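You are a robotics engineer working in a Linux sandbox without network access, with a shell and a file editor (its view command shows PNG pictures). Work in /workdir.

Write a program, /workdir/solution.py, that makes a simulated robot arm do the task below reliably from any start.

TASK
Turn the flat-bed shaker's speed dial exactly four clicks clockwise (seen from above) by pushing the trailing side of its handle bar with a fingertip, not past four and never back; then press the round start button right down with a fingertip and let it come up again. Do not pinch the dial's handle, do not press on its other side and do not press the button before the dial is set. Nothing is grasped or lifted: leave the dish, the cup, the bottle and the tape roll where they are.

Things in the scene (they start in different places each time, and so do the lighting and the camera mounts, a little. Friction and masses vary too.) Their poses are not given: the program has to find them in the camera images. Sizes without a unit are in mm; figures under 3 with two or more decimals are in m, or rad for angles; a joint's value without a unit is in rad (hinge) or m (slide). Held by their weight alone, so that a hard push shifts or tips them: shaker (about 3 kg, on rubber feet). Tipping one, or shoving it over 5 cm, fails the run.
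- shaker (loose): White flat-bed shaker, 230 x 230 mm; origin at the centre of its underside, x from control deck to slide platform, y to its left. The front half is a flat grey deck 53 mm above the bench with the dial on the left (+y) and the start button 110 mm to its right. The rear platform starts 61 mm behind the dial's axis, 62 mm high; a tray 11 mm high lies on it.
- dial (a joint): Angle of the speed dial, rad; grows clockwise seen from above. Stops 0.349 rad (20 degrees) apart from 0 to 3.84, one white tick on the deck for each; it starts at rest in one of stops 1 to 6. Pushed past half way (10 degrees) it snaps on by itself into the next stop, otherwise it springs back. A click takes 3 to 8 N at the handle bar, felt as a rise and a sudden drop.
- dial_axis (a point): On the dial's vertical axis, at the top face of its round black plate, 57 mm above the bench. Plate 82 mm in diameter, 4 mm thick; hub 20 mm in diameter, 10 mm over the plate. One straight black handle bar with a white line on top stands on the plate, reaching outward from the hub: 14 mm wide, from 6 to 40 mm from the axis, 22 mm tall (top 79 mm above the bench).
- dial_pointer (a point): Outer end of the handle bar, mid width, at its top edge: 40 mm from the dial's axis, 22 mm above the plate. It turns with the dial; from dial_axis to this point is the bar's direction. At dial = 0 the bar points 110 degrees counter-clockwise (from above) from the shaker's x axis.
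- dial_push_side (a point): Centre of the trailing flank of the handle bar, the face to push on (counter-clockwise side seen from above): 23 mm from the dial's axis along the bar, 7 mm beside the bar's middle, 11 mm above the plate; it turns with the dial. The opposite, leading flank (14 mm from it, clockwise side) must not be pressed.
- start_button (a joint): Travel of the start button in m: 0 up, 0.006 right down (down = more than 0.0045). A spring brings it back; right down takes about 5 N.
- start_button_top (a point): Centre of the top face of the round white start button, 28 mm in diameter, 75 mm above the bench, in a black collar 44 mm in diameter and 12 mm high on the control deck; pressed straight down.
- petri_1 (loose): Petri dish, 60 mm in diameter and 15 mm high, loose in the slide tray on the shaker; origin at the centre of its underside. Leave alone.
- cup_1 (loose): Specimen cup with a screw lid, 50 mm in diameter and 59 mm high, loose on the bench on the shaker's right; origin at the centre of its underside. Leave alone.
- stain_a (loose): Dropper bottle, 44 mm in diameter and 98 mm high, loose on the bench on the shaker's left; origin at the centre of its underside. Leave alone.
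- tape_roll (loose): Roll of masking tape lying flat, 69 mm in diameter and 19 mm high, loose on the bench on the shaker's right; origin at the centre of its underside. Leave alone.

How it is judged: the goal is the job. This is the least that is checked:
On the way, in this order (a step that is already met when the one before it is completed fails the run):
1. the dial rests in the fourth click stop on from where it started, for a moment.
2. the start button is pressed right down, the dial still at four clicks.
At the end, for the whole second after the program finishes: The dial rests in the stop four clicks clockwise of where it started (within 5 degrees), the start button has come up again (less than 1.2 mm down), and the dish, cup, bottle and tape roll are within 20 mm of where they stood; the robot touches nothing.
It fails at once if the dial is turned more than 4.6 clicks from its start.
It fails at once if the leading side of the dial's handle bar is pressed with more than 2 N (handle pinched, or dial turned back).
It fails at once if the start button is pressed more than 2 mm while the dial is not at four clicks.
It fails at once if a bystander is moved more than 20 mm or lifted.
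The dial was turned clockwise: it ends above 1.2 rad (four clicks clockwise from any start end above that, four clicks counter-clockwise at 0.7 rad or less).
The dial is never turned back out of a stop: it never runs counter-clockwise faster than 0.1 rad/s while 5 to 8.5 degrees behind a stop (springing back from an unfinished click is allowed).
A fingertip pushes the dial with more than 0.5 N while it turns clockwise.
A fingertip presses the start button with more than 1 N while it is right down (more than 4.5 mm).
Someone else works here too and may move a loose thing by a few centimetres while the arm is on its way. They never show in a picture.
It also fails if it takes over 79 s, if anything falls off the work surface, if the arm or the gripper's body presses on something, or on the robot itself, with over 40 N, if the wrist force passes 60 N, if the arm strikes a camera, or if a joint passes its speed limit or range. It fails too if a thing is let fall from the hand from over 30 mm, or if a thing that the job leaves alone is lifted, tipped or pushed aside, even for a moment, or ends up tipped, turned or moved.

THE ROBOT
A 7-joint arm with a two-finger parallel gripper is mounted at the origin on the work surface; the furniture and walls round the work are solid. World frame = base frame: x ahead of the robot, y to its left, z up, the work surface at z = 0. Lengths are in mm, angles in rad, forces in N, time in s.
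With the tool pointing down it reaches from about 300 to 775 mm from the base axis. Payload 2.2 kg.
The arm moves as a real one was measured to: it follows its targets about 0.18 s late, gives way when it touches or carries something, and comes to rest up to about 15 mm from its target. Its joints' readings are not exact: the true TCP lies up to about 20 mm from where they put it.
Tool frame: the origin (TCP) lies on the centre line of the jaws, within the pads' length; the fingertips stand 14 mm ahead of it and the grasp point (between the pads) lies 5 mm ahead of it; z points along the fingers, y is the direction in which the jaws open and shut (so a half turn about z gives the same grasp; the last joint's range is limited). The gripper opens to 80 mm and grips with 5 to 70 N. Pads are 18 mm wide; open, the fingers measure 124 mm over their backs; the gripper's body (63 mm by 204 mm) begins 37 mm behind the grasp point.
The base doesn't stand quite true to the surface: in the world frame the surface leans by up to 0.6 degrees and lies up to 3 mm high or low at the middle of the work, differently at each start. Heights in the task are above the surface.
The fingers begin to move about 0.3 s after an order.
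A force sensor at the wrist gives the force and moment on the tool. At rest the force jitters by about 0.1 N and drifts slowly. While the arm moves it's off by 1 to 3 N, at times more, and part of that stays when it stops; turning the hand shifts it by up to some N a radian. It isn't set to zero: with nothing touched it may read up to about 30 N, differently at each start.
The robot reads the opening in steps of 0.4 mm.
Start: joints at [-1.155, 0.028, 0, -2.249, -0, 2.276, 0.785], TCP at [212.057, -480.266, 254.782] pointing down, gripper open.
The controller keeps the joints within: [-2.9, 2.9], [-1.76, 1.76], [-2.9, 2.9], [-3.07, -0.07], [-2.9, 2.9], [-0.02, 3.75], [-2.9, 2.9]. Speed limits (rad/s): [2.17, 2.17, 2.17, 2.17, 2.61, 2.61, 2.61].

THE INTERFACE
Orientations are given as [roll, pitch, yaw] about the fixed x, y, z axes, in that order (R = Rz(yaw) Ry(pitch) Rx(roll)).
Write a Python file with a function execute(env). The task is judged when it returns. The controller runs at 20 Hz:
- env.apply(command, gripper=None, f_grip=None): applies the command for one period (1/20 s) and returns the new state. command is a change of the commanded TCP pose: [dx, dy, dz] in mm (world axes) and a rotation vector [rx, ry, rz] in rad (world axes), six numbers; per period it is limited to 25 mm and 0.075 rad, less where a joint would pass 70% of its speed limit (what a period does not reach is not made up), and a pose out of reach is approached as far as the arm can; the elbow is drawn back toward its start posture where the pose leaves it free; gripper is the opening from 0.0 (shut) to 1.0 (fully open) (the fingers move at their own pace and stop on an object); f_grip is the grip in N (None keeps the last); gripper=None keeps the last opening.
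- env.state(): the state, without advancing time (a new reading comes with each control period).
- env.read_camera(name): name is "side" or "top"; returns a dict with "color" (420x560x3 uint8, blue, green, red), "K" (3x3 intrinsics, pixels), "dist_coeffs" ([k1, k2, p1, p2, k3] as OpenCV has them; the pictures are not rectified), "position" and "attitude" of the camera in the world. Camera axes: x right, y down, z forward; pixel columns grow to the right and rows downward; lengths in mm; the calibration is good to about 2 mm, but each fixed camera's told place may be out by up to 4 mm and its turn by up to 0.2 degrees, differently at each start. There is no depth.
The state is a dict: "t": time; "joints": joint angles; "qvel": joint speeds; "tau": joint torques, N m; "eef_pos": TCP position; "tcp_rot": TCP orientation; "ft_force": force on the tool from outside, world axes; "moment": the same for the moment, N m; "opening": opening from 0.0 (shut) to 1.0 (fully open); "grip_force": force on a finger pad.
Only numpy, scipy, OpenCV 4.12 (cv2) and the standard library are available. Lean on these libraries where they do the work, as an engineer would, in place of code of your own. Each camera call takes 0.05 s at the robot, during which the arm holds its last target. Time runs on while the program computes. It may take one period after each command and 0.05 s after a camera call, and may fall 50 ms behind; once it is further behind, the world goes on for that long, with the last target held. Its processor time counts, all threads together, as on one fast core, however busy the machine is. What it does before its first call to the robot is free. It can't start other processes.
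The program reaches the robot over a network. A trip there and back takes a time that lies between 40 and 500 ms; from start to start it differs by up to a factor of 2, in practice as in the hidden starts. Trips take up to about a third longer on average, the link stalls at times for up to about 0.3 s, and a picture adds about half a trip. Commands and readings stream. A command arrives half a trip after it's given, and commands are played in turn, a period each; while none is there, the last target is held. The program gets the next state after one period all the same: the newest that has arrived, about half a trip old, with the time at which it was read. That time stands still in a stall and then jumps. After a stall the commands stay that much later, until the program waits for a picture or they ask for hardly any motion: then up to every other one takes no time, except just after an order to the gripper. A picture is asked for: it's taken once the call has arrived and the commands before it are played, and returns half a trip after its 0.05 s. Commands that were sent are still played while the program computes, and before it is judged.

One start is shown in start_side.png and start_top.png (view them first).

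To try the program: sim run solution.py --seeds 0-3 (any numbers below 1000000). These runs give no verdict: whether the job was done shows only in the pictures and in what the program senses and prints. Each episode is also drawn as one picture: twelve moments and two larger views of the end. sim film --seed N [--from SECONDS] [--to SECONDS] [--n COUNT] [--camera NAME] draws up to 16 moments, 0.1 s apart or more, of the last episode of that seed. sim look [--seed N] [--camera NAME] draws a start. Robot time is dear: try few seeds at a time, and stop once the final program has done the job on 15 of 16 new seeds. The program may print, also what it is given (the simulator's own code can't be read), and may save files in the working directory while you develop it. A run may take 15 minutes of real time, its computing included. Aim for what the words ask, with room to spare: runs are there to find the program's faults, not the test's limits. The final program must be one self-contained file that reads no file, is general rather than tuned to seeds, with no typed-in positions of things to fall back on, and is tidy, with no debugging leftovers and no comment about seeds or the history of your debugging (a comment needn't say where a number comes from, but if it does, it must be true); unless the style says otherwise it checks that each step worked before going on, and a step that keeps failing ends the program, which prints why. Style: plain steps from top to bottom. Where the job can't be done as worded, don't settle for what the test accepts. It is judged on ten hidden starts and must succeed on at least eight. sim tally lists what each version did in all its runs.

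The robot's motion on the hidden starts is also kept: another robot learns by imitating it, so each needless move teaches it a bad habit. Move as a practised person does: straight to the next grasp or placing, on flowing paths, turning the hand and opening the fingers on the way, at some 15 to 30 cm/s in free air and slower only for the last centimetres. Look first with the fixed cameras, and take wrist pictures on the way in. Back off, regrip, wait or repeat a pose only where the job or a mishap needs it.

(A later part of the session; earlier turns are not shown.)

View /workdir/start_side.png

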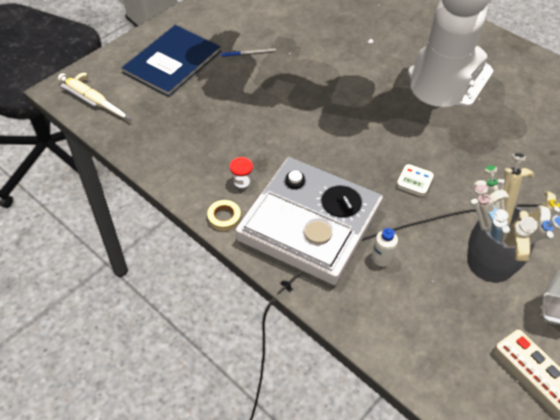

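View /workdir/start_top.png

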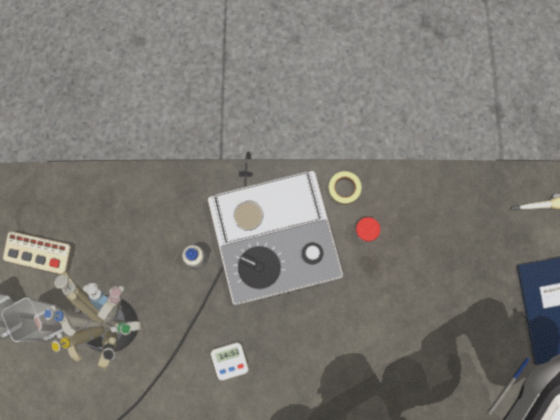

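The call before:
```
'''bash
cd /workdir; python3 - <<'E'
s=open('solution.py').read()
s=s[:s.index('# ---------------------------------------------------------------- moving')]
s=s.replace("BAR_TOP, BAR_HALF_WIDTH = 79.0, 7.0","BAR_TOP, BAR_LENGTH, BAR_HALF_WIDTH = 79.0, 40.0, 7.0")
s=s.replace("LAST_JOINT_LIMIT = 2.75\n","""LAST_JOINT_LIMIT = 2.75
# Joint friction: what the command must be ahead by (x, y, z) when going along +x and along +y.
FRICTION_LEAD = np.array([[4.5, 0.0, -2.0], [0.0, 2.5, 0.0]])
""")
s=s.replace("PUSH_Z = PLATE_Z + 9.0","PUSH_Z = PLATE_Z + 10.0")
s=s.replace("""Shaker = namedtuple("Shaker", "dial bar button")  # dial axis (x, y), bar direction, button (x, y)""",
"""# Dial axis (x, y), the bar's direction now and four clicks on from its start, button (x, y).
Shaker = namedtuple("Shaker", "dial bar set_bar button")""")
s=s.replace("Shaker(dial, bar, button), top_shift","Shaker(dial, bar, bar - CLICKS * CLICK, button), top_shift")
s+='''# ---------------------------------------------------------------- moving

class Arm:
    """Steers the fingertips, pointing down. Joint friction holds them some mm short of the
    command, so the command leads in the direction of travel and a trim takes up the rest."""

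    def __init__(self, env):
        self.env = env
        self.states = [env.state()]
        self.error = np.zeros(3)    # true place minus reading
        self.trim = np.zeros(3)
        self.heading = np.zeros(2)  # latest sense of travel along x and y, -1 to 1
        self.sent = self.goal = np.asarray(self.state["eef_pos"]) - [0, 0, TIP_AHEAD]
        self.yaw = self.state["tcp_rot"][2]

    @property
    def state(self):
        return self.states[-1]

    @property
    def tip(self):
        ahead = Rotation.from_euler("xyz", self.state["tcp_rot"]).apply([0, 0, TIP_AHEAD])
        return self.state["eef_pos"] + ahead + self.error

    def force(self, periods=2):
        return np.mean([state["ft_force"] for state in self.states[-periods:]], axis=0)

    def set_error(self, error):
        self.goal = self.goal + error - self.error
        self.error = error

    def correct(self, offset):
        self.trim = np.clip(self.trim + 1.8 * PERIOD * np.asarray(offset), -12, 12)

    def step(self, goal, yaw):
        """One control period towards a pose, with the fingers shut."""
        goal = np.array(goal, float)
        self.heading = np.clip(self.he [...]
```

```text
seed 7: ran (16.62 s)
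  peaks (forces smoothed over 0.04 s; joint_speed as a share of its limit): {'wrist_N': 12.85, 'joint_speed': 0.28}
  printed:
      error [-11.7   2.7 -10.1]
      seen: moved [0.4 0.1] bar 0.3 at [533. 149.] bar 60
      seen: moved [-0.3 -0.1] bar -1.3 at [533. 149.] bar -22
    The dial stands 4.07 clicks from its start.
    The button stopped 68.2 mm above the bench, under 10.5 N.
    Done.
    data/r_9223543755.pkl
seed 6: ran (26.97 s)
  peaks (forces smoothed over 0.04 s; joint_speed as a share of its limit): {'wrist_N': 15.39, 'joint_speed': 0.5}
  printed:
      error [-7.7  8.5 -9.5]
      seen: moved [-0.  0.] bar 0.1 at [526.  15.] bar -15
      seen: moved [-26.1 -26.3] bar 4.4 at [500. -11.] bar -11
    The dial stands -0.22 clicks from its start.
      error [-7.9  9.1 -9.4]
      seen: moved [-0.  -0.1] bar 0.2 at [500. -11.] bar -11
      seen: moved [-0.1 -0. ] bar 0.1 at [500. -11.] bar -91
    The dial stands 4.00 clicks from its start.
    The button stopped 70.8 mm above the bench, under 10.5 N.
    Done.
    data/r_9223573381.pkl
seed 11: ran (27.72 s)
  peaks (forces smoothed over 0.04 s; joint_speed as a share of its limit): {'wrist_N': 17.52, 'joint_speed': 0.36}
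  printed:
      error [-2.1  3.  -3.7]
      seen: moved [0.1 0.1] bar 0.2 at [522.  59.] bar 72
      seen: moved [ 24.2 -19.7] bar -4.2 at [546.  39.] bar 68
    The dial stands 0.21 clicks from its start.
      error [-1.9  3.3 -4.7]
      seen: moved [-0. -0.] bar -0.0 at [546.  39.] bar 68
      seen: moved [0. 0.] bar -1.2 at [546.  39.] bar -13
    The dial stands 4.06 clicks from its start.
    The button stopped 69.3 mm above the bench, under 11.3 N.
    Done.
    data/r_9223580556.pkl
seed 6 drawn, picture: /workdir/pics/film_17_6.png
seed 7 drawn, picture: /workdir/pics/film_17_7.png
seed 11 drawn, picture: /workdir/pics/film_17_11.png
3 run
57 3.28 move [490.8  79.6 137.5] [-29.1 -43.7  12.6] [0.0 0.0 0.0] [ 2.1 -1.6 -0.2] g0.0 
60 3.43 move [504.5 107.4 131.7] [-23.1 -31.1   9.7] [0.0 0.0 0.0] [0.0 0.0 0.0] g0.0 
63 3.59 move [515.8 129.6 126.5] [-16.2 -17.5   6.2] [0.0 0.0 0.0] [ 0.4  1.0 -1.3] g0.0 
66 3.73 settle [523.5 143.4 123.0] [-9.4 -5.3  3.0] [0.0 0.0 0.0] [ 0.6 -0.2 -1.1] g0.0 
69 3.89 settle [528.8 151.9 120.4] [-4.1  3.2  0.4] [0.0 0.0 0.0] [ 0.6 -0.3  0.1] g0.0 
72 4.03 settle [531.1 153.2 119.1] [-1.8  4.5 -0.9] [0.0 0.0 0.0] [ 1.5 -0.2 -1.1] g0.0 
75 4.19 settle [532.3 151.9 118.7] [-0.6  3.1 -1.3] [0.0 0.0 0.0] [ 0.7 -1.4 -0.6] g0.0 
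78 4.34 settle [532.9 150.8 118.2] [ 0.0  2.1 -1.8] [0.0 0.0 0.0] [ 0.6 -0.8 -0.8] g0.0 
81 4.93 move [521.8 152.9 107.2] [ 1.5 -3.2 -2.5] [0.0 0.0 0.0] [ 0.8 -0.6 -0.4] g0.0 
84 5.08 move [521.7 153.4 107.2] [  3.2 -13.4  -1.2] [0.0 0.0 0.0] [ 0.8 -0.5 -0.1] g0.0 
87 5.23 move [520.1 158.9 107.2] [  3.5 -18.5   4.2] [0.0 0.0 0.0] [ 1.2 -1.2 -0.6] g0.0 
90 5.38 move [516.9 169.7 107.3] [  0.8 -10.5  12.3] [0.0 0.0 0.0] [ 1.5 -1.4 -1.4] g0.0 
93 5.53 lower_be [512.9 180.0 105.9] [-3.2 -0.3 16.2] [0.1 1.9 0.0] [0.2 0.1 0.8] g0.0 
96 5.67 lower_be [509.6 184.1 100.9] [-6.5  3.8 16.4] [1.3 1.5 0.0] [ 0.8 -1.3 -0.9] g0.0 
99 5.83 lower_be [508.5 184.5  94.4] [-7.6  4.3 15.2] [3.2 0.4 0.0] [-0.1 -1.3 -0.3] g0.0 
102 5.97 lower_be [508.7 183.1  88.9] [-7.4  2.8 14.9] [ 5.2 -0.6  0.0] [ 0.2 -1.4 -0.6] g0.0 
105 6.13 lower_be [509.4 180.9  83.2] [-6.8  0.6 14.4] [ 7.2 -1.2  0.0] [ 0.4 -0.9 -0.6] g0.0 
108 6.28 lower_be [510.3 179.2  78.1] [-5.8 -1.0 11.1] [ 8.9 -1.2 -0.9] [-0.0 -1.2  0.1] g0.0 
111 6.42 lower_be [511.8 178.5  73.6] [-4.3 -1.7  6.6] [10.4 -0.9 -2.3] [ 0.6 -0.7 -0.2] g0.0 
114 6.58 push_bar [513.7 178.7  70.4] [-3.3 -2.1  3.4] [11.1 -0.4 -3.5] [ 0.6 -1.0 -0.4] g0.0 lead -0.88 at -1.07
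117 6.72 push_bar [515.3 179.2  69.2] [-4.4 -2.8  2.2] [11.2  0.0 -4.3] [ 0.5 -1.0 -0.8] g0.0 lead -0.64 at -0.90
120 6.88 push_bar [519.1 180.3  68.2] [-3.3 -2.7  1.2] [11.3  0.6 -4.8] [ 0.5 -1.4 -0.6] g0.0 lead -0.41 at -0.67
123 7.03 push_bar [526.1 181.9  66.1] [ 0.8 -1.8 -0.9] [11.6  1.3 -5.0] [-3.7 -1.6  2.9] g2.2 lead -0.17 at -0.15
126 7.17 push_bar [528.4 183.7  64.5] [ 0.2 -0.6 -2.5] [11.9  1.8 -4.6] [-3.0 -1.4  1.7] g1.4 lead 0.07 at 0.08
129 7.33 push_bar [531.3 185.3  63.6] [ 0.1  0.7 -3.4] [11.9  1.8 -3.8] [-1.8 -0.6  0.3] g0.9 lead 0.30 at 0.17
132 7.47 push_bar [536.2 185.7  63.3] [ 2.1  1.1 -3.7] [11.6  1.4 -2.8] [ 0.3 -0.5 -1.1] g0.0 lead 0.54 at 0.43
135 7.62 push_bar [540.3 185.5  63.4] [ 3.3  1.1 -3.6] [11.4  1.2 -1.9] [-1.6  0.1  0.6] g1.2 lead 0.77 at 0.97
138 7.78 push_bar [541.7 186.1  63.7] [ 1.8  2.2 -3.3] [10.9  0.7 -0.9] [-1.2  0.1 -0.8] g1.0 lead 1.01 at 0.93
141 7.92 push_bar [543.0 186.6  63.9] [ 0.2  3.3 -3.1] [10.1  0.0 -0.1] [-2.6  1.3 -1.6] g1.5 lead 1.25 at 0.93
144 8.08 push_bar [544.3 187.3  63.9] [-1.3  4.9 -3.1] [ 9.1 -0.8  0.8] [-2.7  2.8 -1.4] g1.8 lead 1.48 at 0.98
147 8.22 push_bar [547.3 185.8  64.2] [-1.0  4.6 -2.8] [ 7.9 -1.8  1.6] [ 1.0  2.2 -2.1] g0.9 lead 1.72 at 1.14
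150 8.38 push_bar [552.9 179.3  66.0] [ 2.0 -0.6 -1.0] [ 7.0 -2.3  2.2] [-0.6  4.1 -5.5] g3.0 lead 1.96 at 1.74
153 8.53 push_bar [554.1 179.6  66.0] [ 0.7  1.2 -1.0] [ 6.7 -2.4  2.5] [ 0.1  2.8 -2.0] g1.3 lead 2.19 at 2.08
156 8.68 push_bar [555.5 179.7  66.2] [-0.3  3.2 -0.8] [ 6.1 -2.6  2.7] [-0.0  3.7 -3.0] g1.8 lead 2.43 at 2.05
159 8.82 push_bar [557.4 178.6  66.4] [-0.6  4.1 -0.6] [ 5.2 -2.9  2.9] [ 1.0  2.9 -2.4] g1.1 lead 2.67 at 2.16
162 8.98 push_bar [560.9 172.4  67.5] [ 0.9 -0.0  0.5] [ 4.4 -3.1  3.0] [ 1.7  0.5 -0.4] g0.0 lead 2.90 at 2.53
165 9.13 push_bar [562.6 169.9  67.9] [ 1.7 -1.5  0.9] [ 4.3 -3.1  2.8] [ 2.0  1.3 -2.2] g0.8 lead 3.02 at 3.21
168 9.28 push_bar [563.7 169.7  67.9] [ 1.9 -0.7  0.9] [ 4.0 -3.1  2.5] [ 1.3  2.3 -2.8] g1.3 lead 3.12 at 3.12
171 9.43 push_bar [564.5 169.7  67.9] [1.8 0.5 0.9] [ 3.4 -3.0  2.3] [ 0.8  3.1 -2.0] g1.6 lead 3.24 at 3.11
174 9.57 push_bar [565.0 169.7  67.9] [1.6 1.8 0.9] [ 2.7 -3.0  2.0] [ 1.7  4.3 -2.0] g1.8 lead 3.35 at 3.13
177 9.73 push_bar [565.7 169.8  68.0] [1.6 3.0 1.0] [ 1.8 -2.9  1.8] [ 1.7  3.2 -2.4] g1.9 lead 3.46 at 3.15
180 9.88 push_bar [566.5 167.9  68.0] [1.8 2.2 1.0] [ 0.8 -2.9  1.5] [ 3.3  2.1 -1.8] g1.2 lead 3.56 at 3.24
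183 10.03 push_bar [567.5 163.5  67.8] [ 2.2 -1.2  0.8] [-0.0 -2.8  1.3] [ 1.3  0.7 -1.0] g0.1 lead 3.65 at 3.52
186 10.18 move [568.2 158.8  67.7] [ 3.9 -7.2 -0.3] [-0.3 -2.7  1.2] [ 0.8 -0.5 -1.2] g0.2 
189 10.33 move [568.2 158.5  67.7] [  6.4 -10.4 -10.9] [-0.3 -2.7  1.2] [ 1.9 -0.7 -0.9] g0.2 
192 10.47 move [567.3 160.9  67.9] [  9.0  -4.2 -28.3] [-0.3 -2.7  1.2] [ 1.6 -1.1 -1.7] g0.0 
195 10.63 move [565.7 167.0  75.5] [ 14.6  19.5 -34.0] [-0.3 -2.7  1.2] [ 0.3 -0.0 -0.4] g0.0 
198 10.78 move [563.8 164.5  92.3] [ 21.7  41.3 -22.3] [-0.3 -2.7  1.2] [ 1.2  0.2 -0.3] g0.0 
201 10.93 move [558.4 147.7 107.6] [25.4 49.6 -7.9] [-0.3 -2.7  1.2] [ 2.0  0.9 -0.9] g0.0 
204 11.08 move [549.2 121.2 114.0] [24.7 46.3 -0.0] [-0.3 -2.7  1.2] [ 2.0 -0.0 -1.4] g0.0 
207 11.23 move [538.3  93.7 114.4] [20.7 37.9  3.3] [-0.3 -2.7  1.2] [ 0.3 -0.8 -0.1] g0.0 
210 11.38 move [528.9  70.0 112.2] [15.9 26.8  5.3] [-0.3 -2.7  1.2] [ 1.2 -0.9 -1.5] g0.0 
213 11.53 move [521.5  52.6 108.9] [ 9.5 12.3  5.9] [-0.3 -2.7  1.2] [ 0.5 -1.6 -0.8] g0.0 
216 11.68 lift_to_ [515.7  40.5 104.6] [3.7 0.3 1.6] [-0.3 -2.7  1.2] [ 1.3 -1.1 -0.3] g0.0 
219 12.05 press_bu [512.9  38.1 101.6] [ 1.3 -2.0  2.6] [-0.6 -2.4  1.2] [ 1.6 -0.4 -0.9] g0.0 
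222 12.19 press_bu [512.9  38.4 101.5] [ 1.2 -1.8  8.5] [-1.0 -1.8  1.2] [ 2.0 -0.8 -0.6] g0.0 
225 12.34 press_bu [511.8  38.7 100.2] [ 0.1 -1.4 13.2] [-1.2 -1.4  1.2] [ 1.5 -0.5 -0.6] g0.0 
228 12.49 press_bu [509.5  39.3  97.7] [-2.1 -0.9 16.7] [-1.1 -1.0  1.2] [ 1.1 -0.5 -0.4] g0.0 
231 12.65 press_bu [507.9  39.7  93.4] [-3.7 -0.5 18.4] [-0.3 -0.8  1.2] [ 1.5  0.3 -0.5] g0.0 
234 12.80 press_bu [507.5  39.9  87.6] [-4.2 -0.2 15.9] [ 0.7 -0.7  1.2] [ 1.7 -1.0 -0.4] g0.0 
237 12.95 press_bu [507.2  39.9  81.4] [-4.5 -0.2 13.0] [ 1.9 -0.7  1.2] [ 0.9 -0.3 -0.4] g0.0 
240 13.10 press_bu [506.9  40.0  76.9] [-4.8 -0.2 11.8] [ 3.1 -0.6  1.2] [ 1.4 -0.6 -0.3] g0.0 
243 13.25 press_bu [506.8  39.9  73.9] [-4.8 -0.2 12.1] [ 4.4 -0.6  1.2] [ 0.9 -0.4  0.8] g0.8 
246 13.39 press_bu [506.9  39.9  72.8] [-4.8 -0.3 14.3] [ 4.9 -0.5  1.2] [ 0.1 -0.9  1.7] g1.2 
249 13.55 press_bu [506.9  39.9  71.3] [-4.7 -0.3 16.1] [ 4.9 -0.5  1.2] [ 0.1 -1.0  2.4] g1.6 
252 13.69 press_bu [506.9  39.9  69.5] [-4.7 -0.3 17.6] [ 4.9 -0.5  1.2] [-0.4 -0.9  3.4] g2.1 
255 13.84 press_bu [507.0  39.9  68.2] [-4.6 -0.2 19.6] [ 4.9 -0.5  1.2] [-3.9 -0.8  9.6] g5.0 
258 14.00 press_bu [507.0  39.9  68.2] [-4.6 -0.2 19.6] [ 4.9 -0.5  1.2] [-3.7 -0.9 10.2] g5.5 
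261 14.15 move [507.0  39.9  68.1] [-4.7 -0.3 12.1] [ 4.9 -0.5  1.2] [-3.7 -0.9 10.8] g5.7 
264 14.30 move [507.0  39.9  68.0] [-4.7 -0.3 -5.7] [ 4.9 -0.5  1.2] [-3.9 -1.0 11.2] g5.9 
267 14.44 move [507.2  39.9  68.5] [ -4.5  -0.3 -26.4] [ 4.9 -0.5  1.2] [-2.7 -0.9  3.7] g2.4 
270 14.60 move [507.7  39.9  73.7] [ -4.0  -0.3 -38.9] [ 4.9 -0.5  1.2] [-0.5 -0.0 -0.6] g0.8 
273 14.75 move [511.3  39.9  89.0] [ -0.4  -0.3 -31.0] [ 4.9 -0.5  1.2] [ 0.7 -0.4 -1.3] g0.0 
276 14.89 settle [513.2  40.0 106.4] [  1.6  -0.2 -13.6] [ 4.9 -0.5  1.2] [ 1.5 -0.5  0.5] g0.0 
279 15.04 settle [513.6  40.0 118.3] [ 1.9 -0.2 -1.7] [ 4.9 -0.5  1.2] [ 1.3 -0.7  0.5] g0.0 
282 15.19 settle [513.4  39.8 120.3] [ 1.8 -0.3  0.3] [ 4.9 -0.5  1.2] [ 1.6 -0.6 -1.1] g0.0 

57 3.24 settle [520.1  19.8 121.7] [-5.8  4.4  1.7] [0.0 0.0 0.0] [0.3 0.7 0.6] g0.0 
60 3.39 settle [523.7  22.2 119.7] [-2.2  6.8 -0.3] [0.0 0.0 0.0] [0.0 0.0 0.0] g0.0 
63 3.54 settle [524.7  20.5 119.2] [-1.1  5.1 -0.8] [0.0 0.0 0.0] [-0.2 -0.7 -0.3] g0.0 
66 3.69 settle [525.1  19.2 118.9] [-0.7  3.8 -1.1] [0.0 0.0 0.0] [-0.7 -0.4 -0.0] g0.0 
69 4.23 move [517.8  27.2 108.8] [-1.6  2.8 -1.7] [0.0 0.0 0.0] [-0.1 -0.1 -0.1] g0.0 
72 4.38 move [518.0  26.5 108.7] [-4.7  0.5 -1.7] [0.0 0.0 0.0] [-0.3  0.2 -0.0] g0.0 
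75 4.53 move [519.4  25.3 109.2] [-8.2 -3.0 -1.0] [0.0 0.0 0.0] [-1.2 -0.3  0.2] g0.0 
78 4.68 move [522.6  25.9 110.1] [-10.9  -5.2   0.7] [0.0 0.0 0.0] [-1.4 -0.3  0.5] g0.0 
81 4.83 move [527.5  28.7 110.3] [-12.6  -5.5   2.4] [0.0 0.0 0.0] [0.7 0.1 0.1] g0.0 
84 4.98 move [533.0  32.0 109.5] [-13.2  -5.1   4.4] [0.0 0.0 0.0] [ 0.2  0.0 -0.8] g0.0 
87 5.13 move [539.0  35.2 107.9] [-11.6  -4.0   7.4] [0.0 0.0 0.0] [ 1.4  0.2 -1.1] g0.0 
90 5.28 move [544.7  38.2 104.9] [-7.2 -1.7  9.9] [0.0 0.0 0.0] [ 0.5  1.5 -0.3] g0.0 
93 5.43 lower_be [548.3  40.4  99.9] [-3.6  0.5 10.2] [1.6 0.2 0.0] [ 1.4  0.8 -0.1] g0.0 
96 5.58 lower_be [549.5  41.2  94.1] [-2.5  1.4  9.6] [ 2.4 -0.0  0.0] [1.0 0.1 0.6] g0.0 
99 5.73 lower_be [550.2  41.0  89.0] [-1.8  1.1  9.8] [ 3.0 -0.4  0.0] [0.3 1.1 0.5] g0.0 
102 5.88 lower_be [550.9  40.4  84.2] [-1.0  0.6 10.2] [ 3.4 -0.7  0.0] [ 1.2  1.0 -0.1] g0.0 
105 6.03 lower_be [551.5  40.0  79.2] [-0.4  0.2 10.4] [ 3.6 -0.8  0.0] [0.6 1.1 0.1] g0.0 
108 6.18 lower_be [551.9  39.8  73.9] [-0.0 -0.0  6.9] [ 3.7 -0.8 -0.9] [0.3 0.7 0.2] g0.0 
111 6.33 push_bar [552.1  39.8  68.8] [-0.5  0.7  1.8] [ 3.8 -0.8 -2.1] [ 0.4  1.1 -0.1] g0.0 lead -0.87 at -0.80
114 6.48 push_bar [552.4  39.8  65.9] [-2.1  3.0 -1.1] [ 4.1 -0.8 -2.3] [ 0.1  1.0 -0.3] g0.0 lead -0.63 at -0.81
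117 6.63 push_bar [553.7  37.8  65.2] [-2.5  3.4 -1.8] [ 4.3 -0.8 -1.9] [-0.1  0.4 -0.5] g0.0 lead -0.40 at -0.70
120 6.78 push_bar [555.9  33.7  65.6] [-1.7  1.9 -1.4] [ 4.6 -0.8 -1.4] [0.6 1.2 0.6] g0.0 lead -0.16 at -0.37
123 6.93 push_bar [558.2  30.9  66.0] [-0.7  1.8 -1.0] [ 4.8 -0.9 -1.1] [0.7 1.0 0.6] g0.0 lead 0.07 at -0.12
126 7.08 push_bar [560.0  29.4  66.3] [ 0.2  3.1 -0.7] [ 4.7 -0.8 -0.8] [-0.6  2.2  0.5] g0.5 lead 0.31 at -0.01
129 7.23 push_bar [560.8  29.0  66.3] [ 0.2  5.5 -0.7] [ 4.2 -0.7 -0.6] [-0.5  4.3  0.2] g1.5 lead 0.55 at 0.03
132 7.38 push_bar [561.8  28.8  66.5] [ 0.7  8.2 -0.5] [ 3.6 -0.5 -0.5] [0.7 5.1 0.5] g2.0 lead 0.78 at 0.06
135 7.53 push_bar [563.1  28.6  66.6] [ 1.6 10.9 -0.4] [ 2.7 -0.2 -0.3] [ 1.4  5.7 -0.6] g2.5 lead 1.02 at 0.08
138 7.68 push_bar [564.3  28.3  66.7] [ 2.7 13.6 -0.3] [ 1.5  0.1 -0.2] [ 3.1  7.5 -0.9] g3.1 lead 1.26 at 0.10
141 7.83 push_bar [565.5  27.9  66.7] [ 4.1 16.1 -0.3] [ 0.1  0.6 -0.2] [ 4.4  8.2 -1.4] g3.6 lead 1.49 at 0.13
144 7.98 push_bar [566.5  27.4  66.9] [ 5.5 18.5 -0.1] [-1.6  1.2 -0.1] [ 6.4  8.6 -2.6] g4.2 lead 1.73 at 0.15
147 8.13 push_bar [567.6  26.8  67.0] [ 7.3 20.8  0.0] [-3.5  1.8 -0.1] [ 7.9  9.3 -3.2] g4.5 lead 1.97 at 0.17
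150 8.28 push_bar [567.9  24.9  67.1] [ 8.5 21.8  0.1] [-5.6  2.6 -0.1] [ 6.5  9.6 -3.8] g4.4 lead 2.20 at 0.26
153 8.43 push_bar [567.5  22.6  66.9] [ 9.2 22.2 -0.1] [-7.5  3.4 -0.1] [ 8.5 10.0 -1.8] g4.6 lead 2.44 at 0.43
156 8.58 push_bar [567.4  20.5  66.8] [10.5 22.7 -0.2] [-9.1  4.2 -0.1] [ 8.9  9.7 -0.3] g4.9 lead 2.67 at 0.61
159 8.73 push_bar [567.0  18.3  66.8] [11.6 23.0 -0.2] [-10.6   5.0  -0.0] [ 9.6  9.0 -0.4] g4.7 lead 2.91 at 0.76
162 8.88 push_bar [565.1  15.5  66.9] [11.4 22.6 -0.1] [-11.7   5.8   0.0] [ 9.5  8.5 -0.7] g4.9 lead 3.15 at 1.03
165 9.03 push_bar [562.7  12.8  67.1] [11.0 22.1  0.1] [-12.0   6.2   0.0] [11.0  7.9 -0.4] g4.6 lead 3.38 at 1.36
168 9.18 push_bar [560.4   9.9  67.3] [10.8 21.2  0.3] [-11.9   6.0  -0.0] [10.8  6.8 -0.9] g4.4 lead 3.62 at 1.75
171 9.33 push_bar [558.3   7.2  67.5] [11.0 20.4  0.5] [-11.4   5.3  -0.1] [11.9  6.8 -1.5] g4.3 lead 3.86 at 2.14
174 9.48 push_bar [556.4   4.6  67.5] [11.5 19.5  0.5] [-10.8   4.1  -0.3] [10.5  8.1 -0.9] g4.5 lead 4.09 at 2.51
177 9.63 push_bar [554.6   2.9  67.8] [11.7 18.9  0.8] [-10.2   2.4  -0.4] [10.9  7.4 -1.0] g4.6 lead 4.28 at 2.84
180 9.78 push_bar [552.9   1.4  67.9] [11.5 18.2  0.9] [-9.6  0.3 -0.7] [10.7  7.6 -0.4] g4.5 lead 4.41 at 3.12
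183 9.93 push_bar [551.6   0.2  67.9] [11.2 17.5  0.9] [-9.3 -2.2 -0.9] [10.1  8.6 -0.6] g4.8 lead 4.51 at 3.33
186 10.08 push_bar [550.1  -1.3  67.9] [10.8 16.5  0.9] [-9.0 -4.8 -1.2] [9.7 9.9 0.7] g5.4 lead 4.60 at 3.53
189 10.23 move [548.4  -3.2  67.9] [ 9.3 14.4  0.8] [-9.0 -6.6 -1.3] [9.8 9.5 0.3] g5.7 
192 10.38 move [546.9  -4.9  67.8] [ 1.3  7.3 -3.4] [-9.0 -6.6 -1.3] [7.9 9.4 0.4] g5.6 
195 10.53 move [546.8  -4.7  67.8] [ -4.8   3.6 -20.1] [-9.0 -6.6 -1.3] [6.7 6.1 1.2] g4.4 
198 10.68 move [546.9  -4.4  68.3] [ -2.2  14.2 -39.7] [-9.0 -6.6 -1.3] [ 3.3  2.9 -3.4] g1.8 
201 10.83 move [545.9  -5.1  75.2] [  6.6  36.5 -39.9] [-9.0 -6.6 -1.3] [ 2.9  6.6 -6.8] g3.4 
204 10.98 move [545.8 -18.5  93.4] [ 16.4  46.0 -21.4] [-9.0 -6.6 -1.3] [ 2.3  1.7 -0.2] g0.0 
207 11.13 move [538.3 -50.6 110.0] [17.1 32.6 -1.3] [-9.0 -6.6 -1.3] [ 2.7 -0.6  2.0] g0.0 
210 11.28 move [525.2 -77.7 112.7] [ 8.6 15.9  7.2] [-9.0 -6.6 -1.3] [ 1.2 -1.2  1.1] g0.0 
213 11.43 lift_to_ [513.9 -94.3 107.9] [-2.2  0.1  4.9] [-9.0 -6.6 -1.3] [1.9 0.3 0.3] g0.0 
216 11.58 lift_to_ [ 507.8 -101.9  103.8] [-8.4 -7.4  0.8] [-9.0 -6.6 -1.3] [ 2.2 -0.8  0.0] g0.0 
219 11.93 move [ 506.8 -100.5  102.2] [-9.3 -6.7 -0.9] [-9.0 -6.6 -1.3] [2.3 0.1 0.1] g0.0 
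222 12.07 move [506.9 -99.9 102.2] [-8.7 -8.2 -1.3] [-9.0 -6.6 -1.3] [ 1.7 -0.2  0.2] g0.0 
< truncated lines 176-258 >
...[ 507.5 -124.5  111.9] [ 9.1 -3.2 -8.1] [12.0 -3.6  3.5] [ 3.0 -0.1  1.0] g0.0 
474 25.42 settle [ 507.6 -124.7  121.5] [ 9.2 -3.3  1.5] [12.0 -3.6  3.5] [2.4 0.5 0.8] g0.0 
477 25.57 settle [ 507.4 -124.6  122.4] [ 8.9 -3.3  2.4] [12.0 -3.6  3.5] [2.6 0.5 0.1] g0.0 

57 3.33 move [507.5  49.1 125.7] [-14.2  -9.6   5.7] [0.0 0.0 0.0] [ 0.3 -0.6 -1.5] g0.0 
60 3.48 settle [515.4  61.1 121.9] [-6.3  2.4  1.9] [0.0 0.0 0.0] [0.0 0.0 0.0] g0.0 
63 3.62 settle [519.4  64.7 119.6] [-2.3  6.1 -0.4] [0.0 0.0 0.0] [-0.2 -0.8 -0.8] g0.0 
66 3.77 settle [520.8  63.4 119.0] [-0.9  4.8 -1.0] [0.0 0.0 0.0] [-0.2 -0.6 -1.2] g0.0 
69 3.92 settle [521.3  62.2 118.7] [-0.4  3.5 -1.3] [0.0 0.0 0.0] [-0.9 -0.6 -0.8] g0.0 
72 4.56 move [519.8  64.2 114.1] [ 2.0  0.5 -2.1] [0.0 0.0 0.0] [-0.7 -0.8 -0.9] g0.0 
75 4.71 move [519.8  64.2 114.1] [ 9.5 -8.2 -0.8] [0.0 0.0 0.0] [-0.6 -1.1 -0.8] g0.0 
78 4.86 move [519.4  66.9 114.1] [ 17.8 -15.4   5.8] [0.0 0.0 0.0] [-0.3 -1.0 -0.2] g0.0 
81 5.01 move [514.3  75.0 111.5] [ 15.7 -10.8  14.1] [0.0 0.0 0.0] [-0.4 -2.6 -1.0] g0.0 
84 5.16 lower_be [505.2  85.6 106.0] [ 6.7 -0.3 14.5] [-2.0  1.0  0.0] [-0.9  0.5 -0.8] g0.0 
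87 5.31 lower_be [498.4  90.6 100.6] [-0.1  4.7 14.3] [-3.1  0.5  0.0] [-1.4 -0.2 -0.7] g0.0 
90 5.46 lower_be [494.6  91.7  96.3] [-3.9  5.8 15.3] [-2.7 -1.0  0.0] [-0.9 -0.7 -1.2] g0.0 
93 5.61 lower_be [493.1  90.8  91.7] [-5.4  4.9 16.0] [-1.5 -2.5  0.0] [-1.3 -0.6 -0.5] g0.0 
96 5.76 lower_be [493.0  89.0  86.6] [-5.4  3.1 16.1] [-0.1 -3.6  0.0] [-0.7 -1.5 -0.8] g0.0 
99 5.91 lower_be [493.0  87.1  81.1] [-5.4  1.2 14.1] [ 1.4 -4.3 -0.5] [-0.3  0.0 -0.7] g0.0 
102 6.06 lower_be [492.9  85.6  75.6] [-5.5 -0.3  8.6] [ 2.9 -4.5 -1.8] [-0.7 -0.4 -0.8] g0.0 
105 6.21 lower_be [492.7  84.6  71.3] [-5.8 -1.3  4.3] [ 4.4 -4.3 -3.2] [-0.9 -0.1 -0.6] g0.0 
108 6.36 push_bar [492.7  83.9  69.3] [-8.1 -3.8  2.3] [ 4.5 -5.0 -4.1] [-0.9 -0.8 -0.9] g0.0 lead -0.72 at -1.39
111 6.51 push_bar [493.5  83.7  68.4] [-9.7 -5.6  1.4] [ 4.6 -5.5 -4.6] [-1.5 -0.2 -1.2] g0.0 lead -0.48 at -1.37
114 6.66 push_bar [498.6  84.5  67.1] [-7.2 -6.3  0.1] [ 4.6 -5.5 -4.9] [-1.4 -0.0 -1.3] g0.0 lead -0.25 at -1.00
117 6.81 push_bar [504.5  85.5  64.8] [-4.0 -6.5 -2.2] [ 4.8 -4.4 -4.8] [-0.3  0.3 -1.6] g0.0 lead -0.01 at -0.35
120 6.95 push_bar [506.9  86.2  63.5] [-4.4 -6.8 -3.5] [ 5.2 -2.8 -4.0] [-6.8 -2.2  5.8] g3.4 lead 0.23 at 0.02
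123 7.11 push_bar [507.1  86.4  63.6] [-7.1 -7.4 -3.4] [ 5.8 -1.2 -3.1] [-8.9 -2.3  6.2] g4.1 lead 0.46 at 0.04
126 7.26 push_bar [507.2  87.3  63.9] [-9.8 -7.0 -3.1] [ 6.3  0.3 -2.2] [-8.8 -2.3  4.5] g4.1 lead 0.70 at 0.06
129 7.41 push_bar [507.4  88.6  64.3] [-12.6  -6.0  -2.7] [ 6.8  1.6 -1.4] [-9.4 -3.2  1.4] g3.7 lead 0.94 at 0.07
132 7.56 push_bar [507.8  90.0  64.4] [-15.2  -4.6  -2.6] [ 7.1  2.6 -0.6] [-10.9  -3.3   2.3] g4.4 lead 1.17 at 0.09
135 7.71 push_bar [508.2  91.4  64.5] [-17.7  -3.0  -2.5] [7.4 3.3 0.0] [-12.0  -2.9   2.4] g5.0 lead 1.41 at 0.13
138 7.85 push_bar [508.7  92.6  64.6] [-20.1  -1.3  -2.4] [7.5 3.6 0.7] [-12.8  -2.7   2.7] g5.6 lead 1.65 at 0.15
141 8.00 push_bar [509.4  93.8  64.7] [-22.3   0.6  -2.3] [7.5 3.7 1.3] [-14.2  -1.7   2.9] g6.3 lead 1.88 at 0.17
144 8.16 push_bar [510.1  95.0  64.9] [-24.3   2.8  -2.1] [7.4 3.5 1.9] [-14.2  -0.7   2.1] g7.0 lead 2.12 at 0.20
147 8.31 push_bar [511.0  96.1  64.9] [-26.2   5.0  -2.1] [7.2 3.0 2.5] [-13.8   0.9   0.9] g6.6 lead 2.35 at 0.22
150 8.46 push_bar [515.1  97.1  65.0] [-24.7   7.3  -2.0] [6.9 2.4 3.1] [-13.4   2.3   0.7] g6.5 lead 2.59 at 0.44
153 8.61 push_bar [518.9  97.8  65.1] [-23.4   9.6  -1.9] [6.6 1.7 3.6] [-13.4   2.8   0.6] g6.5 lead 2.83 at 0.74
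156 8.76 push_bar [521.9  98.3  65.2] [-22.8  11.9  -1.8] [6.1 1.0 4.1] [-13.0   4.5  -0.1] g6.4 lead 3.06 at 0.95
159 8.91 push_bar [524.6  98.7  65.3] [-22.2  14.3  -1.7] [5.4 0.3 4.6] [-12.2   5.0  -0.4] g6.4 lead 3.30 at 1.12
162 9.06 push_bar [527.3  98.8  65.3] [-21.5  16.6  -1.7] [ 4.6 -0.6  5.1] [-11.6   6.1  -0.9] g6.2 lead 3.54 at 1.29
165 9.21 push_bar [530.1  98.6  65.4] [-20.6  18.7  -1.6] [ 3.7 -1.5  5.5] [-9.6  6.5 -1.1] g6.0 lead 3.77 at 1.46
168 9.35 push_bar [532.7  98.1  65.4] [-19.6  20.6  -1.6] [ 2.6 -2.4  5.9] [-9.8  9.3 -2.9] g5.7 lead 4.01 at 1.64
171 9.51 push_bar [535.6  97.1  65.5] [-18.2  22.1  -1.5] [ 1.5 -3.2  6.4] [-7.8  9.7 -4.0] g5.3 lead 4.25 at 1.84
174 9.65 push_bar [537.8  95.7  65.5] [-17.2  23.4  -1.5] [ 0.4 -4.0  6.8] [-7.1 10.0 -3.5] g5.1 lead 4.48 at 2.07
177 9.81 push_bar [539.4  93.9  65.6] [-16.6  24.4  -1.4] [-0.6 -4.5  7.1] [-6.9  9.7 -3.6] g4.8 lead 4.72 at 2.29
180 9.96 push_bar [540.2  92.5  65.7] [-16.6  25.8  -1.3] [-1.3 -4.8  7.5] [-7.5 10.6 -3.4] g4.9 lead 4.95 at 2.47
183 10.11 push_bar [541.1  90.2  66.0] [-16.2  26.2  -1.0] [-1.6 -4.9  7.8] [-6.1 10.5 -3.5] g4.5 lead 5.17 at 2.65
186 10.26 push_bar [542.1  87.0  66.4] [-15.4  25.1  -0.6] [-1.4 -4.8  8.1] [-6.1 10.4 -2.7] g4.7 lead 5.33 at 2.99
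189 10.40 push_bar [543.0  84.3  66.7] [-14.6  23.6  -0.3] [-0.5 -4.7  8.2] [-6.0 10.6 -3.7] g4.6 lead 5.44 at 3.30
192 10.56 push_bar [543.8  82.2  66.9] [-13.8  22.7  -0.1] [ 0.9 -4.7  8.3] [-5.8 10.6 -4.1] g4.6 lead 5.53 at 3.57
195 10.70 move [544.3  81.2  67.1] [-13.1  22.0   0.1] [ 2.0 -4.7  8.3] [-6.2 10.4 -4.2] g4.6 
198 10.85 move [544.8  80.2  67.2] [-9.1 14.5 -1.1] [ 2.0 -4.7  8.3] [-6.6  9.9 -4.4] g4.7 
201 11.01 move [544.9  80.0  67.2] [-3.1  4.1 -9.9] [ 2.0 -4.7  8.3] [-6.2  6.6 -3.4] g3.9 
204 11.16 move [544.7  80.4  67.4] [  3.5   1.8 -28.2] [ 2.0 -4.7  8.3] [-4.8  2.6 -5.1] g2.2 
207 11.31 move [544.8  80.4  72.5] [ 13.2  18.0 -37.2] [ 2.0 -4.7  8.3] [-3.0 -0.7 -4.3] g1.1 
210 11.45 move [546.5  79.4  90.1] [ 25.3  40.3 -24.5] [ 2.0 -4.7  8.3] [-1.3 -0.2 -1.6] g0.0 
213 11.60 move [543.3  64.6 111.6] [32.2 49.4 -3.9] [ 2.0 -4.7  8.3] [-0.7 -0.5 -1.1] g0.0 
216 11.76 move [532.5  36.8 121.6] [30.8 43.9  7.3] [ 2.0 -4.7  8.3] [ 1.2 -0.8  0.1] g0.0 
219 11.91 move [519.4  10.2 121.8] [25.6 36.1 10.1] [ 2.0 -4.7  8.3] [-2.4 -1.7 -0.3] g0.0 
222 12.06 move [508.4 -12.5 119.7] [20.1 26.7 11.7] [ 2.0 -4.7  8.3] [-1.4 -1.2 -0.4] g0.0 
225 12.21 move [499.9 -30.8 116.9] [13.7 13.6 13.3] [ 2.0 -4.7  8.3] [-0.8 -1.5 -1.2] g0.0 
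228 12.36 lift_to_ [493.6 -43.6 113.3] [ 7.5  0.8 10.3] [ 2.0 -4.7  8.3] [-1.7 -1.7 -0.3] g0.0 
231 12.75 move [489.2 -49.4 109.6] [ 2.7 -5.5  6.5] [ 2.0 -4.7  8.3] [-0.8 -1.3 -1.3] g0.0 
234 12.91 move [489.3 -49.2 109.6] [ -3.1 -13.4   4.9] [ 2.0 -4.7  8.3] [-1.0 -1.4 -1.1] g0.0 
237 13.06 move [489.9 -46.2 109.7] [-13.1 -25.3   1.9] [ 2.0 -4.7  8.3] [-1.6 -1.8 -0.9] g0.0 
240 13.21 move [493.5 -34.6 111.2] [-22.6 -31.9  -0.3] [ 2.0 -4.7  8.3] [-2.0 -2.2 -0.4] g0.0 
243 13.36 move [503.6 -17.3 116.1] [-25.5 -32.8   0.9] [ 2.0 -4.7  8.3] [-0.2 -0.6 -1.2] g0.0 
246 13.51 move [515.7   1.7 120.8] [-24.1 -28.7   2.6] [ 2.0 -4.7  8.3] [-1.8 -2.8  0.0] g0.0 
249 13.66 move [528.0  19.7 124.8] [-17.6 -18.8   4.9] [ 2.0 -4.7  8.3] [-0.8 -2.3 -0.6] g0.0 
252 13.81 settle [538.6  34.0 127.5] [-7.5 -5.1  7.5] [ 2.0 -4.7  8.3] [-1.9  0.2  0.2] g0.0 
255 13.96 settle [545.1  41.2 128.3] [-0.9  2.1  8.3] [ 2.0 -4.7  8.3] [-0.2 -0.3 -1.3] g0.0 
258 14.11 settle [547.3  41.5 127.7] [1.3 2.4 7.7] [ 2.0 -4.7  8.3] [-0.9 -0.6 -0.6] g0.0 
261 14.74 move [548.0  41.3 126.3] [2.2 1.3 7.3] [ 2.0 -4.7  8.3] [-0.9 -0.7 -0.5] g0.0 
264 14.89 move [547.9  41.4 126.3] [ 7.5 -5.8  7.8] [ 2.0 -4.7  8.3] [-0.9 -0.7 -0.5] g0.0 
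267 15.04 move [547.6  41.7 126.2] [ 15.7 -16.7  11.5] [ 2.0 -4.7  8.3] [-0.9 -1.6 -1.0] g0.0 
270 15.19 move [545.5  47.9 125.0] [ 19.7 -18.7  20.8] [ 2.0 -4.7  8.3] [-1.7 -0.7 -0.8] g0.0 
273 15.33 move [538.3  58.9 120.5] [13.5 -8.9 25.5] [ 2.0 -4.7  8.3] [-0.2  0.1 -2.2] g0.0 
276 15.49 lower_be [529.7  67.8 113.5] [ 4.9 -0.0 23.7] [-0.8 -3.3  8.3] [-1.4 -0.1 -1.3] g0.0 
279 15.64 lower_be [524.8  69.1 107.9] [ 0.0  1.2 23.4] [-1.6 -3.5  8.3] [ 0.6 -0.3  0.1] g0.0 
282 15.79 lower_be [522.0  69.1 103.0] [-2.7  1.3 23.7] [-1.4 -3.8  8.3] [-0.8 -1.2 -0.2] g0.0 
285 15.94 lower_be [520.8  69.3  98.2] [-4.0  1.5 24.2] [-0.5 -4.2  8.3] [-0.4 -0.3 -1.2] g0.0 
288 16.09 lower_be [520.5  69.6  93.1] [-4.2  1.7 24.3] [ 0.6 -4.6  8.3] [-0.5  0.2 -1.1] g0.0 
291 16.24 lower_be [520.4  69.2  87.7] [-4.4  1.3 20.7] [ 1.8 -5.0  7.4] [-0.3 -1.1 -1.1] g0.0 
294 16.39 lower_be [520.2  68.6  82.4] [-4.6  0.7 15.4] [ 3.0 -5.3  6.0] [-0.2  0.0 -0.9] g0.0 
297 16.54 lower_be [520.0  67.9  78.8] [-4.8 -0.0 11.8] [ 4.2 -5.5  4.7] [-1.1 -1.1 -1.0] g0.0 
300 16.69 lower_be [520.0  67.3  77.4] [-4.8 -0.6 10.4] [ 5.5 -5.4  3.3] [-1.1 -0.7 -0.7] g0.0 
303 16.84 lower_be [520.1  66.9  76.6] [-4.6 -1.0  9.6] [ 6.8 -5.2  2.0] [-1.1 -0.4 -0.8] g0.0 
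306 16.98 lower_be [520.2  66.7  75.6] [-4.6 -1.2  8.6] [ 8.0 -4.9  0.6] [-0.8 -0.6 -1.2] g0.0 
309 17.14 lower_be [520.2  66.7  74.2] [-4.6 -1.2  7.2] [ 9.3 -4.6 -0.7] [-0.9 -1.0 -1.0] g0.0 
312 17.29 lower_be [521.0  66.8  72.9] [-3.7 -1.1  5.9] [10.5 -4.3 -2.1] [-1.2 -0.9 -0.8] g0.0 
315 17.44 lower_be [522.2  67.0  71.7] [-2.5 -0.8  4.7] [11.4 -4.0 -3.4] [-0.8 -0.7 -0.8] g0.0 
318 17.59 push_bar [523.4  67.3  70.3] [-3.8 -2.3  3.3] [11.4 -3.9 -4.6] [-0.2 -0.4 -0.8] g0.0 lead -0.91 at -1.15
321 17.73 push_bar [525.2  67.6  69.0] [-4.6 -3.4  2.0] [11.4 -3.6 -5.3] [-0.9 -1.1 -0.9] g0.0 lead -0.67 at -1.02
324 17.89 push_bar [531.3  69.0  66.9] [-1.2 -3.2 -0.1] [11.5 -2.9 -5.7] [-1.4 -1.1  0.0] g0.0 lead -0.43 at -0.59
327 18.03 push_bar [535.0  69.9  65.1] [-0.3 -3.3 -1.9] [11.9 -1.9 -5.4] [-8.7 -2.7  7.3] g4.3 lead -0.20 at -0.09
330 18.19 push_bar [535.0  69.9  65.4] [-3.1 -4.0 -1.6] [12.0 -0.9 -5.0] [-8.0 -3.0  3.8] g3.5 lead 0.04 at -0.09
333 18.34 push_bar [535.1  69.9  65.5] [-5.9 -4.6 -1.5] [12.0  0.1 -4.6] [-9.2 -2.3  4.0] g4.3 lead 0.27 at -0.09
336 18.49 push_bar [535.4  70.7  65.7] [-8.5 -4.1 -1.3] [12.0  1.0 -4.2] [-10.5  -2.0   4.3] g4.7 lead 0.51 at -0.06
339 18.63 push_bar [535.7  71.8  65.8] [-11.1  -3.0  -1.2] [12.0  1.8 -3.8] [-12.9  -2.5   4.2] g5.3 lead 0.75 at -0.04
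342 18.79 push_bar [536.2  73.2  65.9] [-13.6  -1.5  -1.1] [12.0  2.3 -3.5] [-13.3  -2.1   4.8] g5.9 lead 0.98 at -0.01
345 18.94 push_bar [536.8  74.5  66.0] [-16.0   0.3  -1.0] [12.0  2.5 -3.2] [-14.8  -2.2   5.7] g6.6 lead 1.22 at 0.01
348 19.09 push_bar [537.4  75.7  66.0] [-18.2   2.1  -1.0] [12.0  2.4 -2.9] [-15.5  -0.9   5.1] g7.3 lead 1.46 at 0.04
351 19.24 push_bar [538.1  76.7  66.1] [-20.3   4.1  -0.9] [11.8  2.0 -2.7] [-17.1   0.6   6.3] g8.0 lead 1.69 at 0.06
354 19.39 push_bar [542.6  77.0  66.7] [-18.6   5.5  -0.3] [11.5  1.4 -2.4] [-3.7  0.2 -1.7] g0.4 lead 1.93 at 0.09
357 19.54 push_bar [558.0  71.7  67.0] [-5.8  1.6  0.0] [11.4  1.3 -2.5] [-2.0 -0.9 -1.3] g0.0 lead 2.17 at 1.35
360 19.69 push_bar [565.2  69.2  66.1] [-1.1  0.7 -0.9] [11.6  1.4 -2.4] [-2.1 -0.5 -0.2] g0.7 lead 2.40 at 2.15
363 19.83 push_bar [570.6  67.6  65.9] [ 1.9  0.8 -1.1] [11.3  1.3 -2.1] [-0.8 -1.4 -1.2] g0.0 lead 2.64 at 2.48
366 19.99 push_bar [574.9  65.7  65.5] [ 4.5  0.5 -1.5] [10.4  1.2 -1.8] [-2.3  0.3  0.1] g0.9 lead 2.83 at 2.82
369 20.14 push_bar [576.7  65.7  65.4] [ 4.7  2.0 -1.6] [ 9.0  1.0 -1.4] [-2.1  0.8 -0.4] g1.0 lead 3.01 at 2.79
372 20.29 push_bar [577.7  65.8  65.4] [ 4.3  3.7 -1.6] [ 7.2  0.7 -1.0] [-2.0  1.3 -0.1] g1.2 lead 3.18 at 2.80
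375 20.44 push_bar [578.6  65.9  65.5] [ 3.8  5.6 -1.5] [ 5.1  0.4 -0.6] [-0.9  1.6 -1.3] g1.5 lead 3.36 at 2.81
378 20.59 push_bar [579.5  66.0  65.7] [ 3.5  7.5 -1.3] [ 2.8  0.1 -0.2] [ 0.1  2.9 -2.3] g1.9 lead 3.53 at 2.81
381 20.74 push_bar [580.3  66.1  65.7] [ 3.1  9.4 -1.3] [ 0.3 -0.2  0.2] [ 1.6  3.8 -3.4] g2.4 lead 3.70 at 2.82
384 20.89 push_bar [581.0  66.1  65.8] [ 2.9 11.2 -1.2] [-2.4 -0.5  0.5] [ 2.5  3.7 -3.8] g2.6 lead 3.86 at 2.88
387 21.04 push_bar [581.9  63.4  66.2] [ 3.1 10.2 -0.8] [-5.1 -0.8  0.8] [ 2.2  1.7 -1.1] g1.7 lead 4.02 at 2.98
390 21.19 push_bar [582.6  55.9  66.6] [ 3.3  3.9 -0.4] [-7.3 -0.7  1.0] [ 0.5 -1.6  0.0] g0.0 lead 4.12 at 3.46
393 21.34 move [582.6  53.4  66.5] [ 4.4 -0.1 -0.9] [-7.8 -0.7  1.0] [-0.0  1.0 -1.1] g1.2 
396 21.49 move [582.6  53.7  66.5] [ 8.1 -5.1 -9.4] [-7.8 -0.7  1.0] [ 0.7  0.2 -1.1] g1.0 
399 21.64 move [580.6  55.2  66.1] [ 10.9  -3.2 -27.0] [-7.8 -0.7  1.0] [-0.9 -1.4 -1.4] g0.0 
402 21.78 move [575.0  59.2  70.1] [ 14.6  14.9 -37.8] [-7.8 -0.7  1.0] [-2.1 -0.8 -2.5] g0.0 
405 21.94 move [569.6  59.7  86.1] [ 21.6  37.4 -27.9] [-7.8 -0.7  1.0] [-0.7  0.1 -0.8] g0.0 
408 22.09 move [561.9  47.9 103.5] [ 26.5  48.9 -12.0] [-7.8 -0.7  1.0] [-1.3 -0.1 -0.7] g0.0 
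411 22.24 move [549.8  23.8 112.6] [26.4 47.0 -2.0] [-7.8 -0.7  1.0] [-0.4 -1.6 -0.7] g0.0 
414 22.38 move [535.5  -0.7 114.1] [22.3 41.4  2.0] [-7.8 -0.7  1.0] [-1.1 -1.2 -0.8] g0.0 
417 22.54 move [521.1 -25.1 112.6] [15.3 30.7  4.3] [-7.8 -0.7  1.0] [-0.3 -1.4 -1.8] g0.0 
420 22.69 move [510.0 -43.6 109.7] [ 7.1 17.6  6.2] [-7.8 -0.7  1.0] [-1.0 -2.5 -2.0] g0.0 
423 22.84 lift_to_ [501.8 -56.7 106.0] [-1.1  4.6  3.0] [-7.8 -0.7  1.0] [-0.5 -2.5 -0.9] g0.0 
426 23.24 press_bu [496.4 -62.3 101.7] [-6.5 -1.0  0.7] [-7.4 -0.6  1.0] [-0.9 -1.5 -1.0] g0.0 
429 23.39 press_bu [496.5 -61.8 101.7] [-6.4 -0.5  6.7] [-5.7 -0.4  1.0] [-1.1 -1.2 -1.1] g0.0 
432 23.54 press_bu [496.6 -61.4 101.5] [-6.3 -0.1 12.5] [-4.0 -0.3  1.0] [-0.8 -0.9 -1.1] g0.0 
435 23.69 press_bu [496.3 -60.8 100.1] [-6.5  0.5 17.1] [-2.2 -0.3  1.0] [-1.3 -1.1 -0.7] g0.0 
438 23.84 press_bu [496.5 -60.6  95.9] [-6.4  0.7 18.9] [-0.5 -0.5  1.0] [-1.4 -1.1 -0.7] g0.0 
441 23.99 press_bu [496.2 -60.4  89.4] [-6.7  0.9 16.6] [ 1.3 -0.7  1.0] [-0.8 -1.0 -1.0] g0.0 
444 24.13 press_bu [495.8 -60.4  83.1] [-7.1  0.9 13.6] [ 3.1 -0.9  1.0] [-0.8 -0.9 -0.9] g0.0 
447 24.28 press_bu [495.4 -60.4  77.9] [-7.5  0.9 11.7] [ 5.0 -1.2  1.0] [-1.5 -1.8 -1.2] g0.0 
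450 24.44 press_bu [495.4 -60.4  74.8] [-7.5  0.9 11.9] [ 7.1 -1.4  1.0] [-2.4 -0.9  1.3] g0.9 
453 24.58 press_bu [495.5 -60.4  73.7] [-7.4  0.9 14.1] [ 7.1 -1.4  1.0] [-3.2 -1.2  1.6] g1.3 
456 24.74 press_bu [495.5 -60.4  71.9] [-7.4  0.9 15.6] [ 7.1 -1.4  1.0] [-4.6 -1.3  2.7] g1.8 
459 24.89 press_bu [495.5 -60.4  69.8] [-7.4  0.9 16.8] [ 7.1 -1.4  1.0] [-4.2 -1.0  3.5] g2.3 
462 25.04 press_bu [495.6 -60.5  69.4] [-7.3  0.8 18.6] [ 7.1 -1.4  1.0] [-7.0 -0.7  9.8] g5.7 
465 25.18 move [495.5 -60.5  69.3] [-7.3  0.8 17.5] [ 7.1 -1.4  1.0] [-7.4 -0.9 10.9] g6.1 
468 25.34 move [495.5 -60.5  69.3] [-7.3  0.8  4.8] [ 7.1 -1.4  1.0] [-7.9 -0.9 11.7] g6.6 
471 25.49 move [495.6 -60.6  69.5] [ -7.2   0.7 -15.9] [ 7.1 -1.4  1.0] [-8.6 -0.8  9.2] g5.2 
474 25.63 move [496.4 -60.7  70.6] [ -6.5   0.6 -35.7] [ 7.1 -1.4  1.0] [-5.0 -0.9  2.8] g2.1 
477 25.79 move [501.2 -61.4  81.4] [ -1.7  -0.1 -37.6] [ 7.1 -1.4  1.0] [-0.8 -0.7 -0.7] g0.0 
480 25.93 settle [506.2 -62.0  98.6] [  3.3  -0.7 -21.4] [ 7.1 -1.4  1.0] [-0.4 -1.1 -1.0] g0.0 
483 26.09 settle [507.6 -62.5 115.1] [ 4.8 -1.2 -4.9] [ 7.1 -1.4  1.0] [-1.3 -0.4 -0.3] g0.0 
486 26.24 settle [507.8 -62.6 120.1] [ 4.9 -1.3  0.1] [ 7.1 -1.4  1.0] [-1.3 -1.7 -0.5] g0.0
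```

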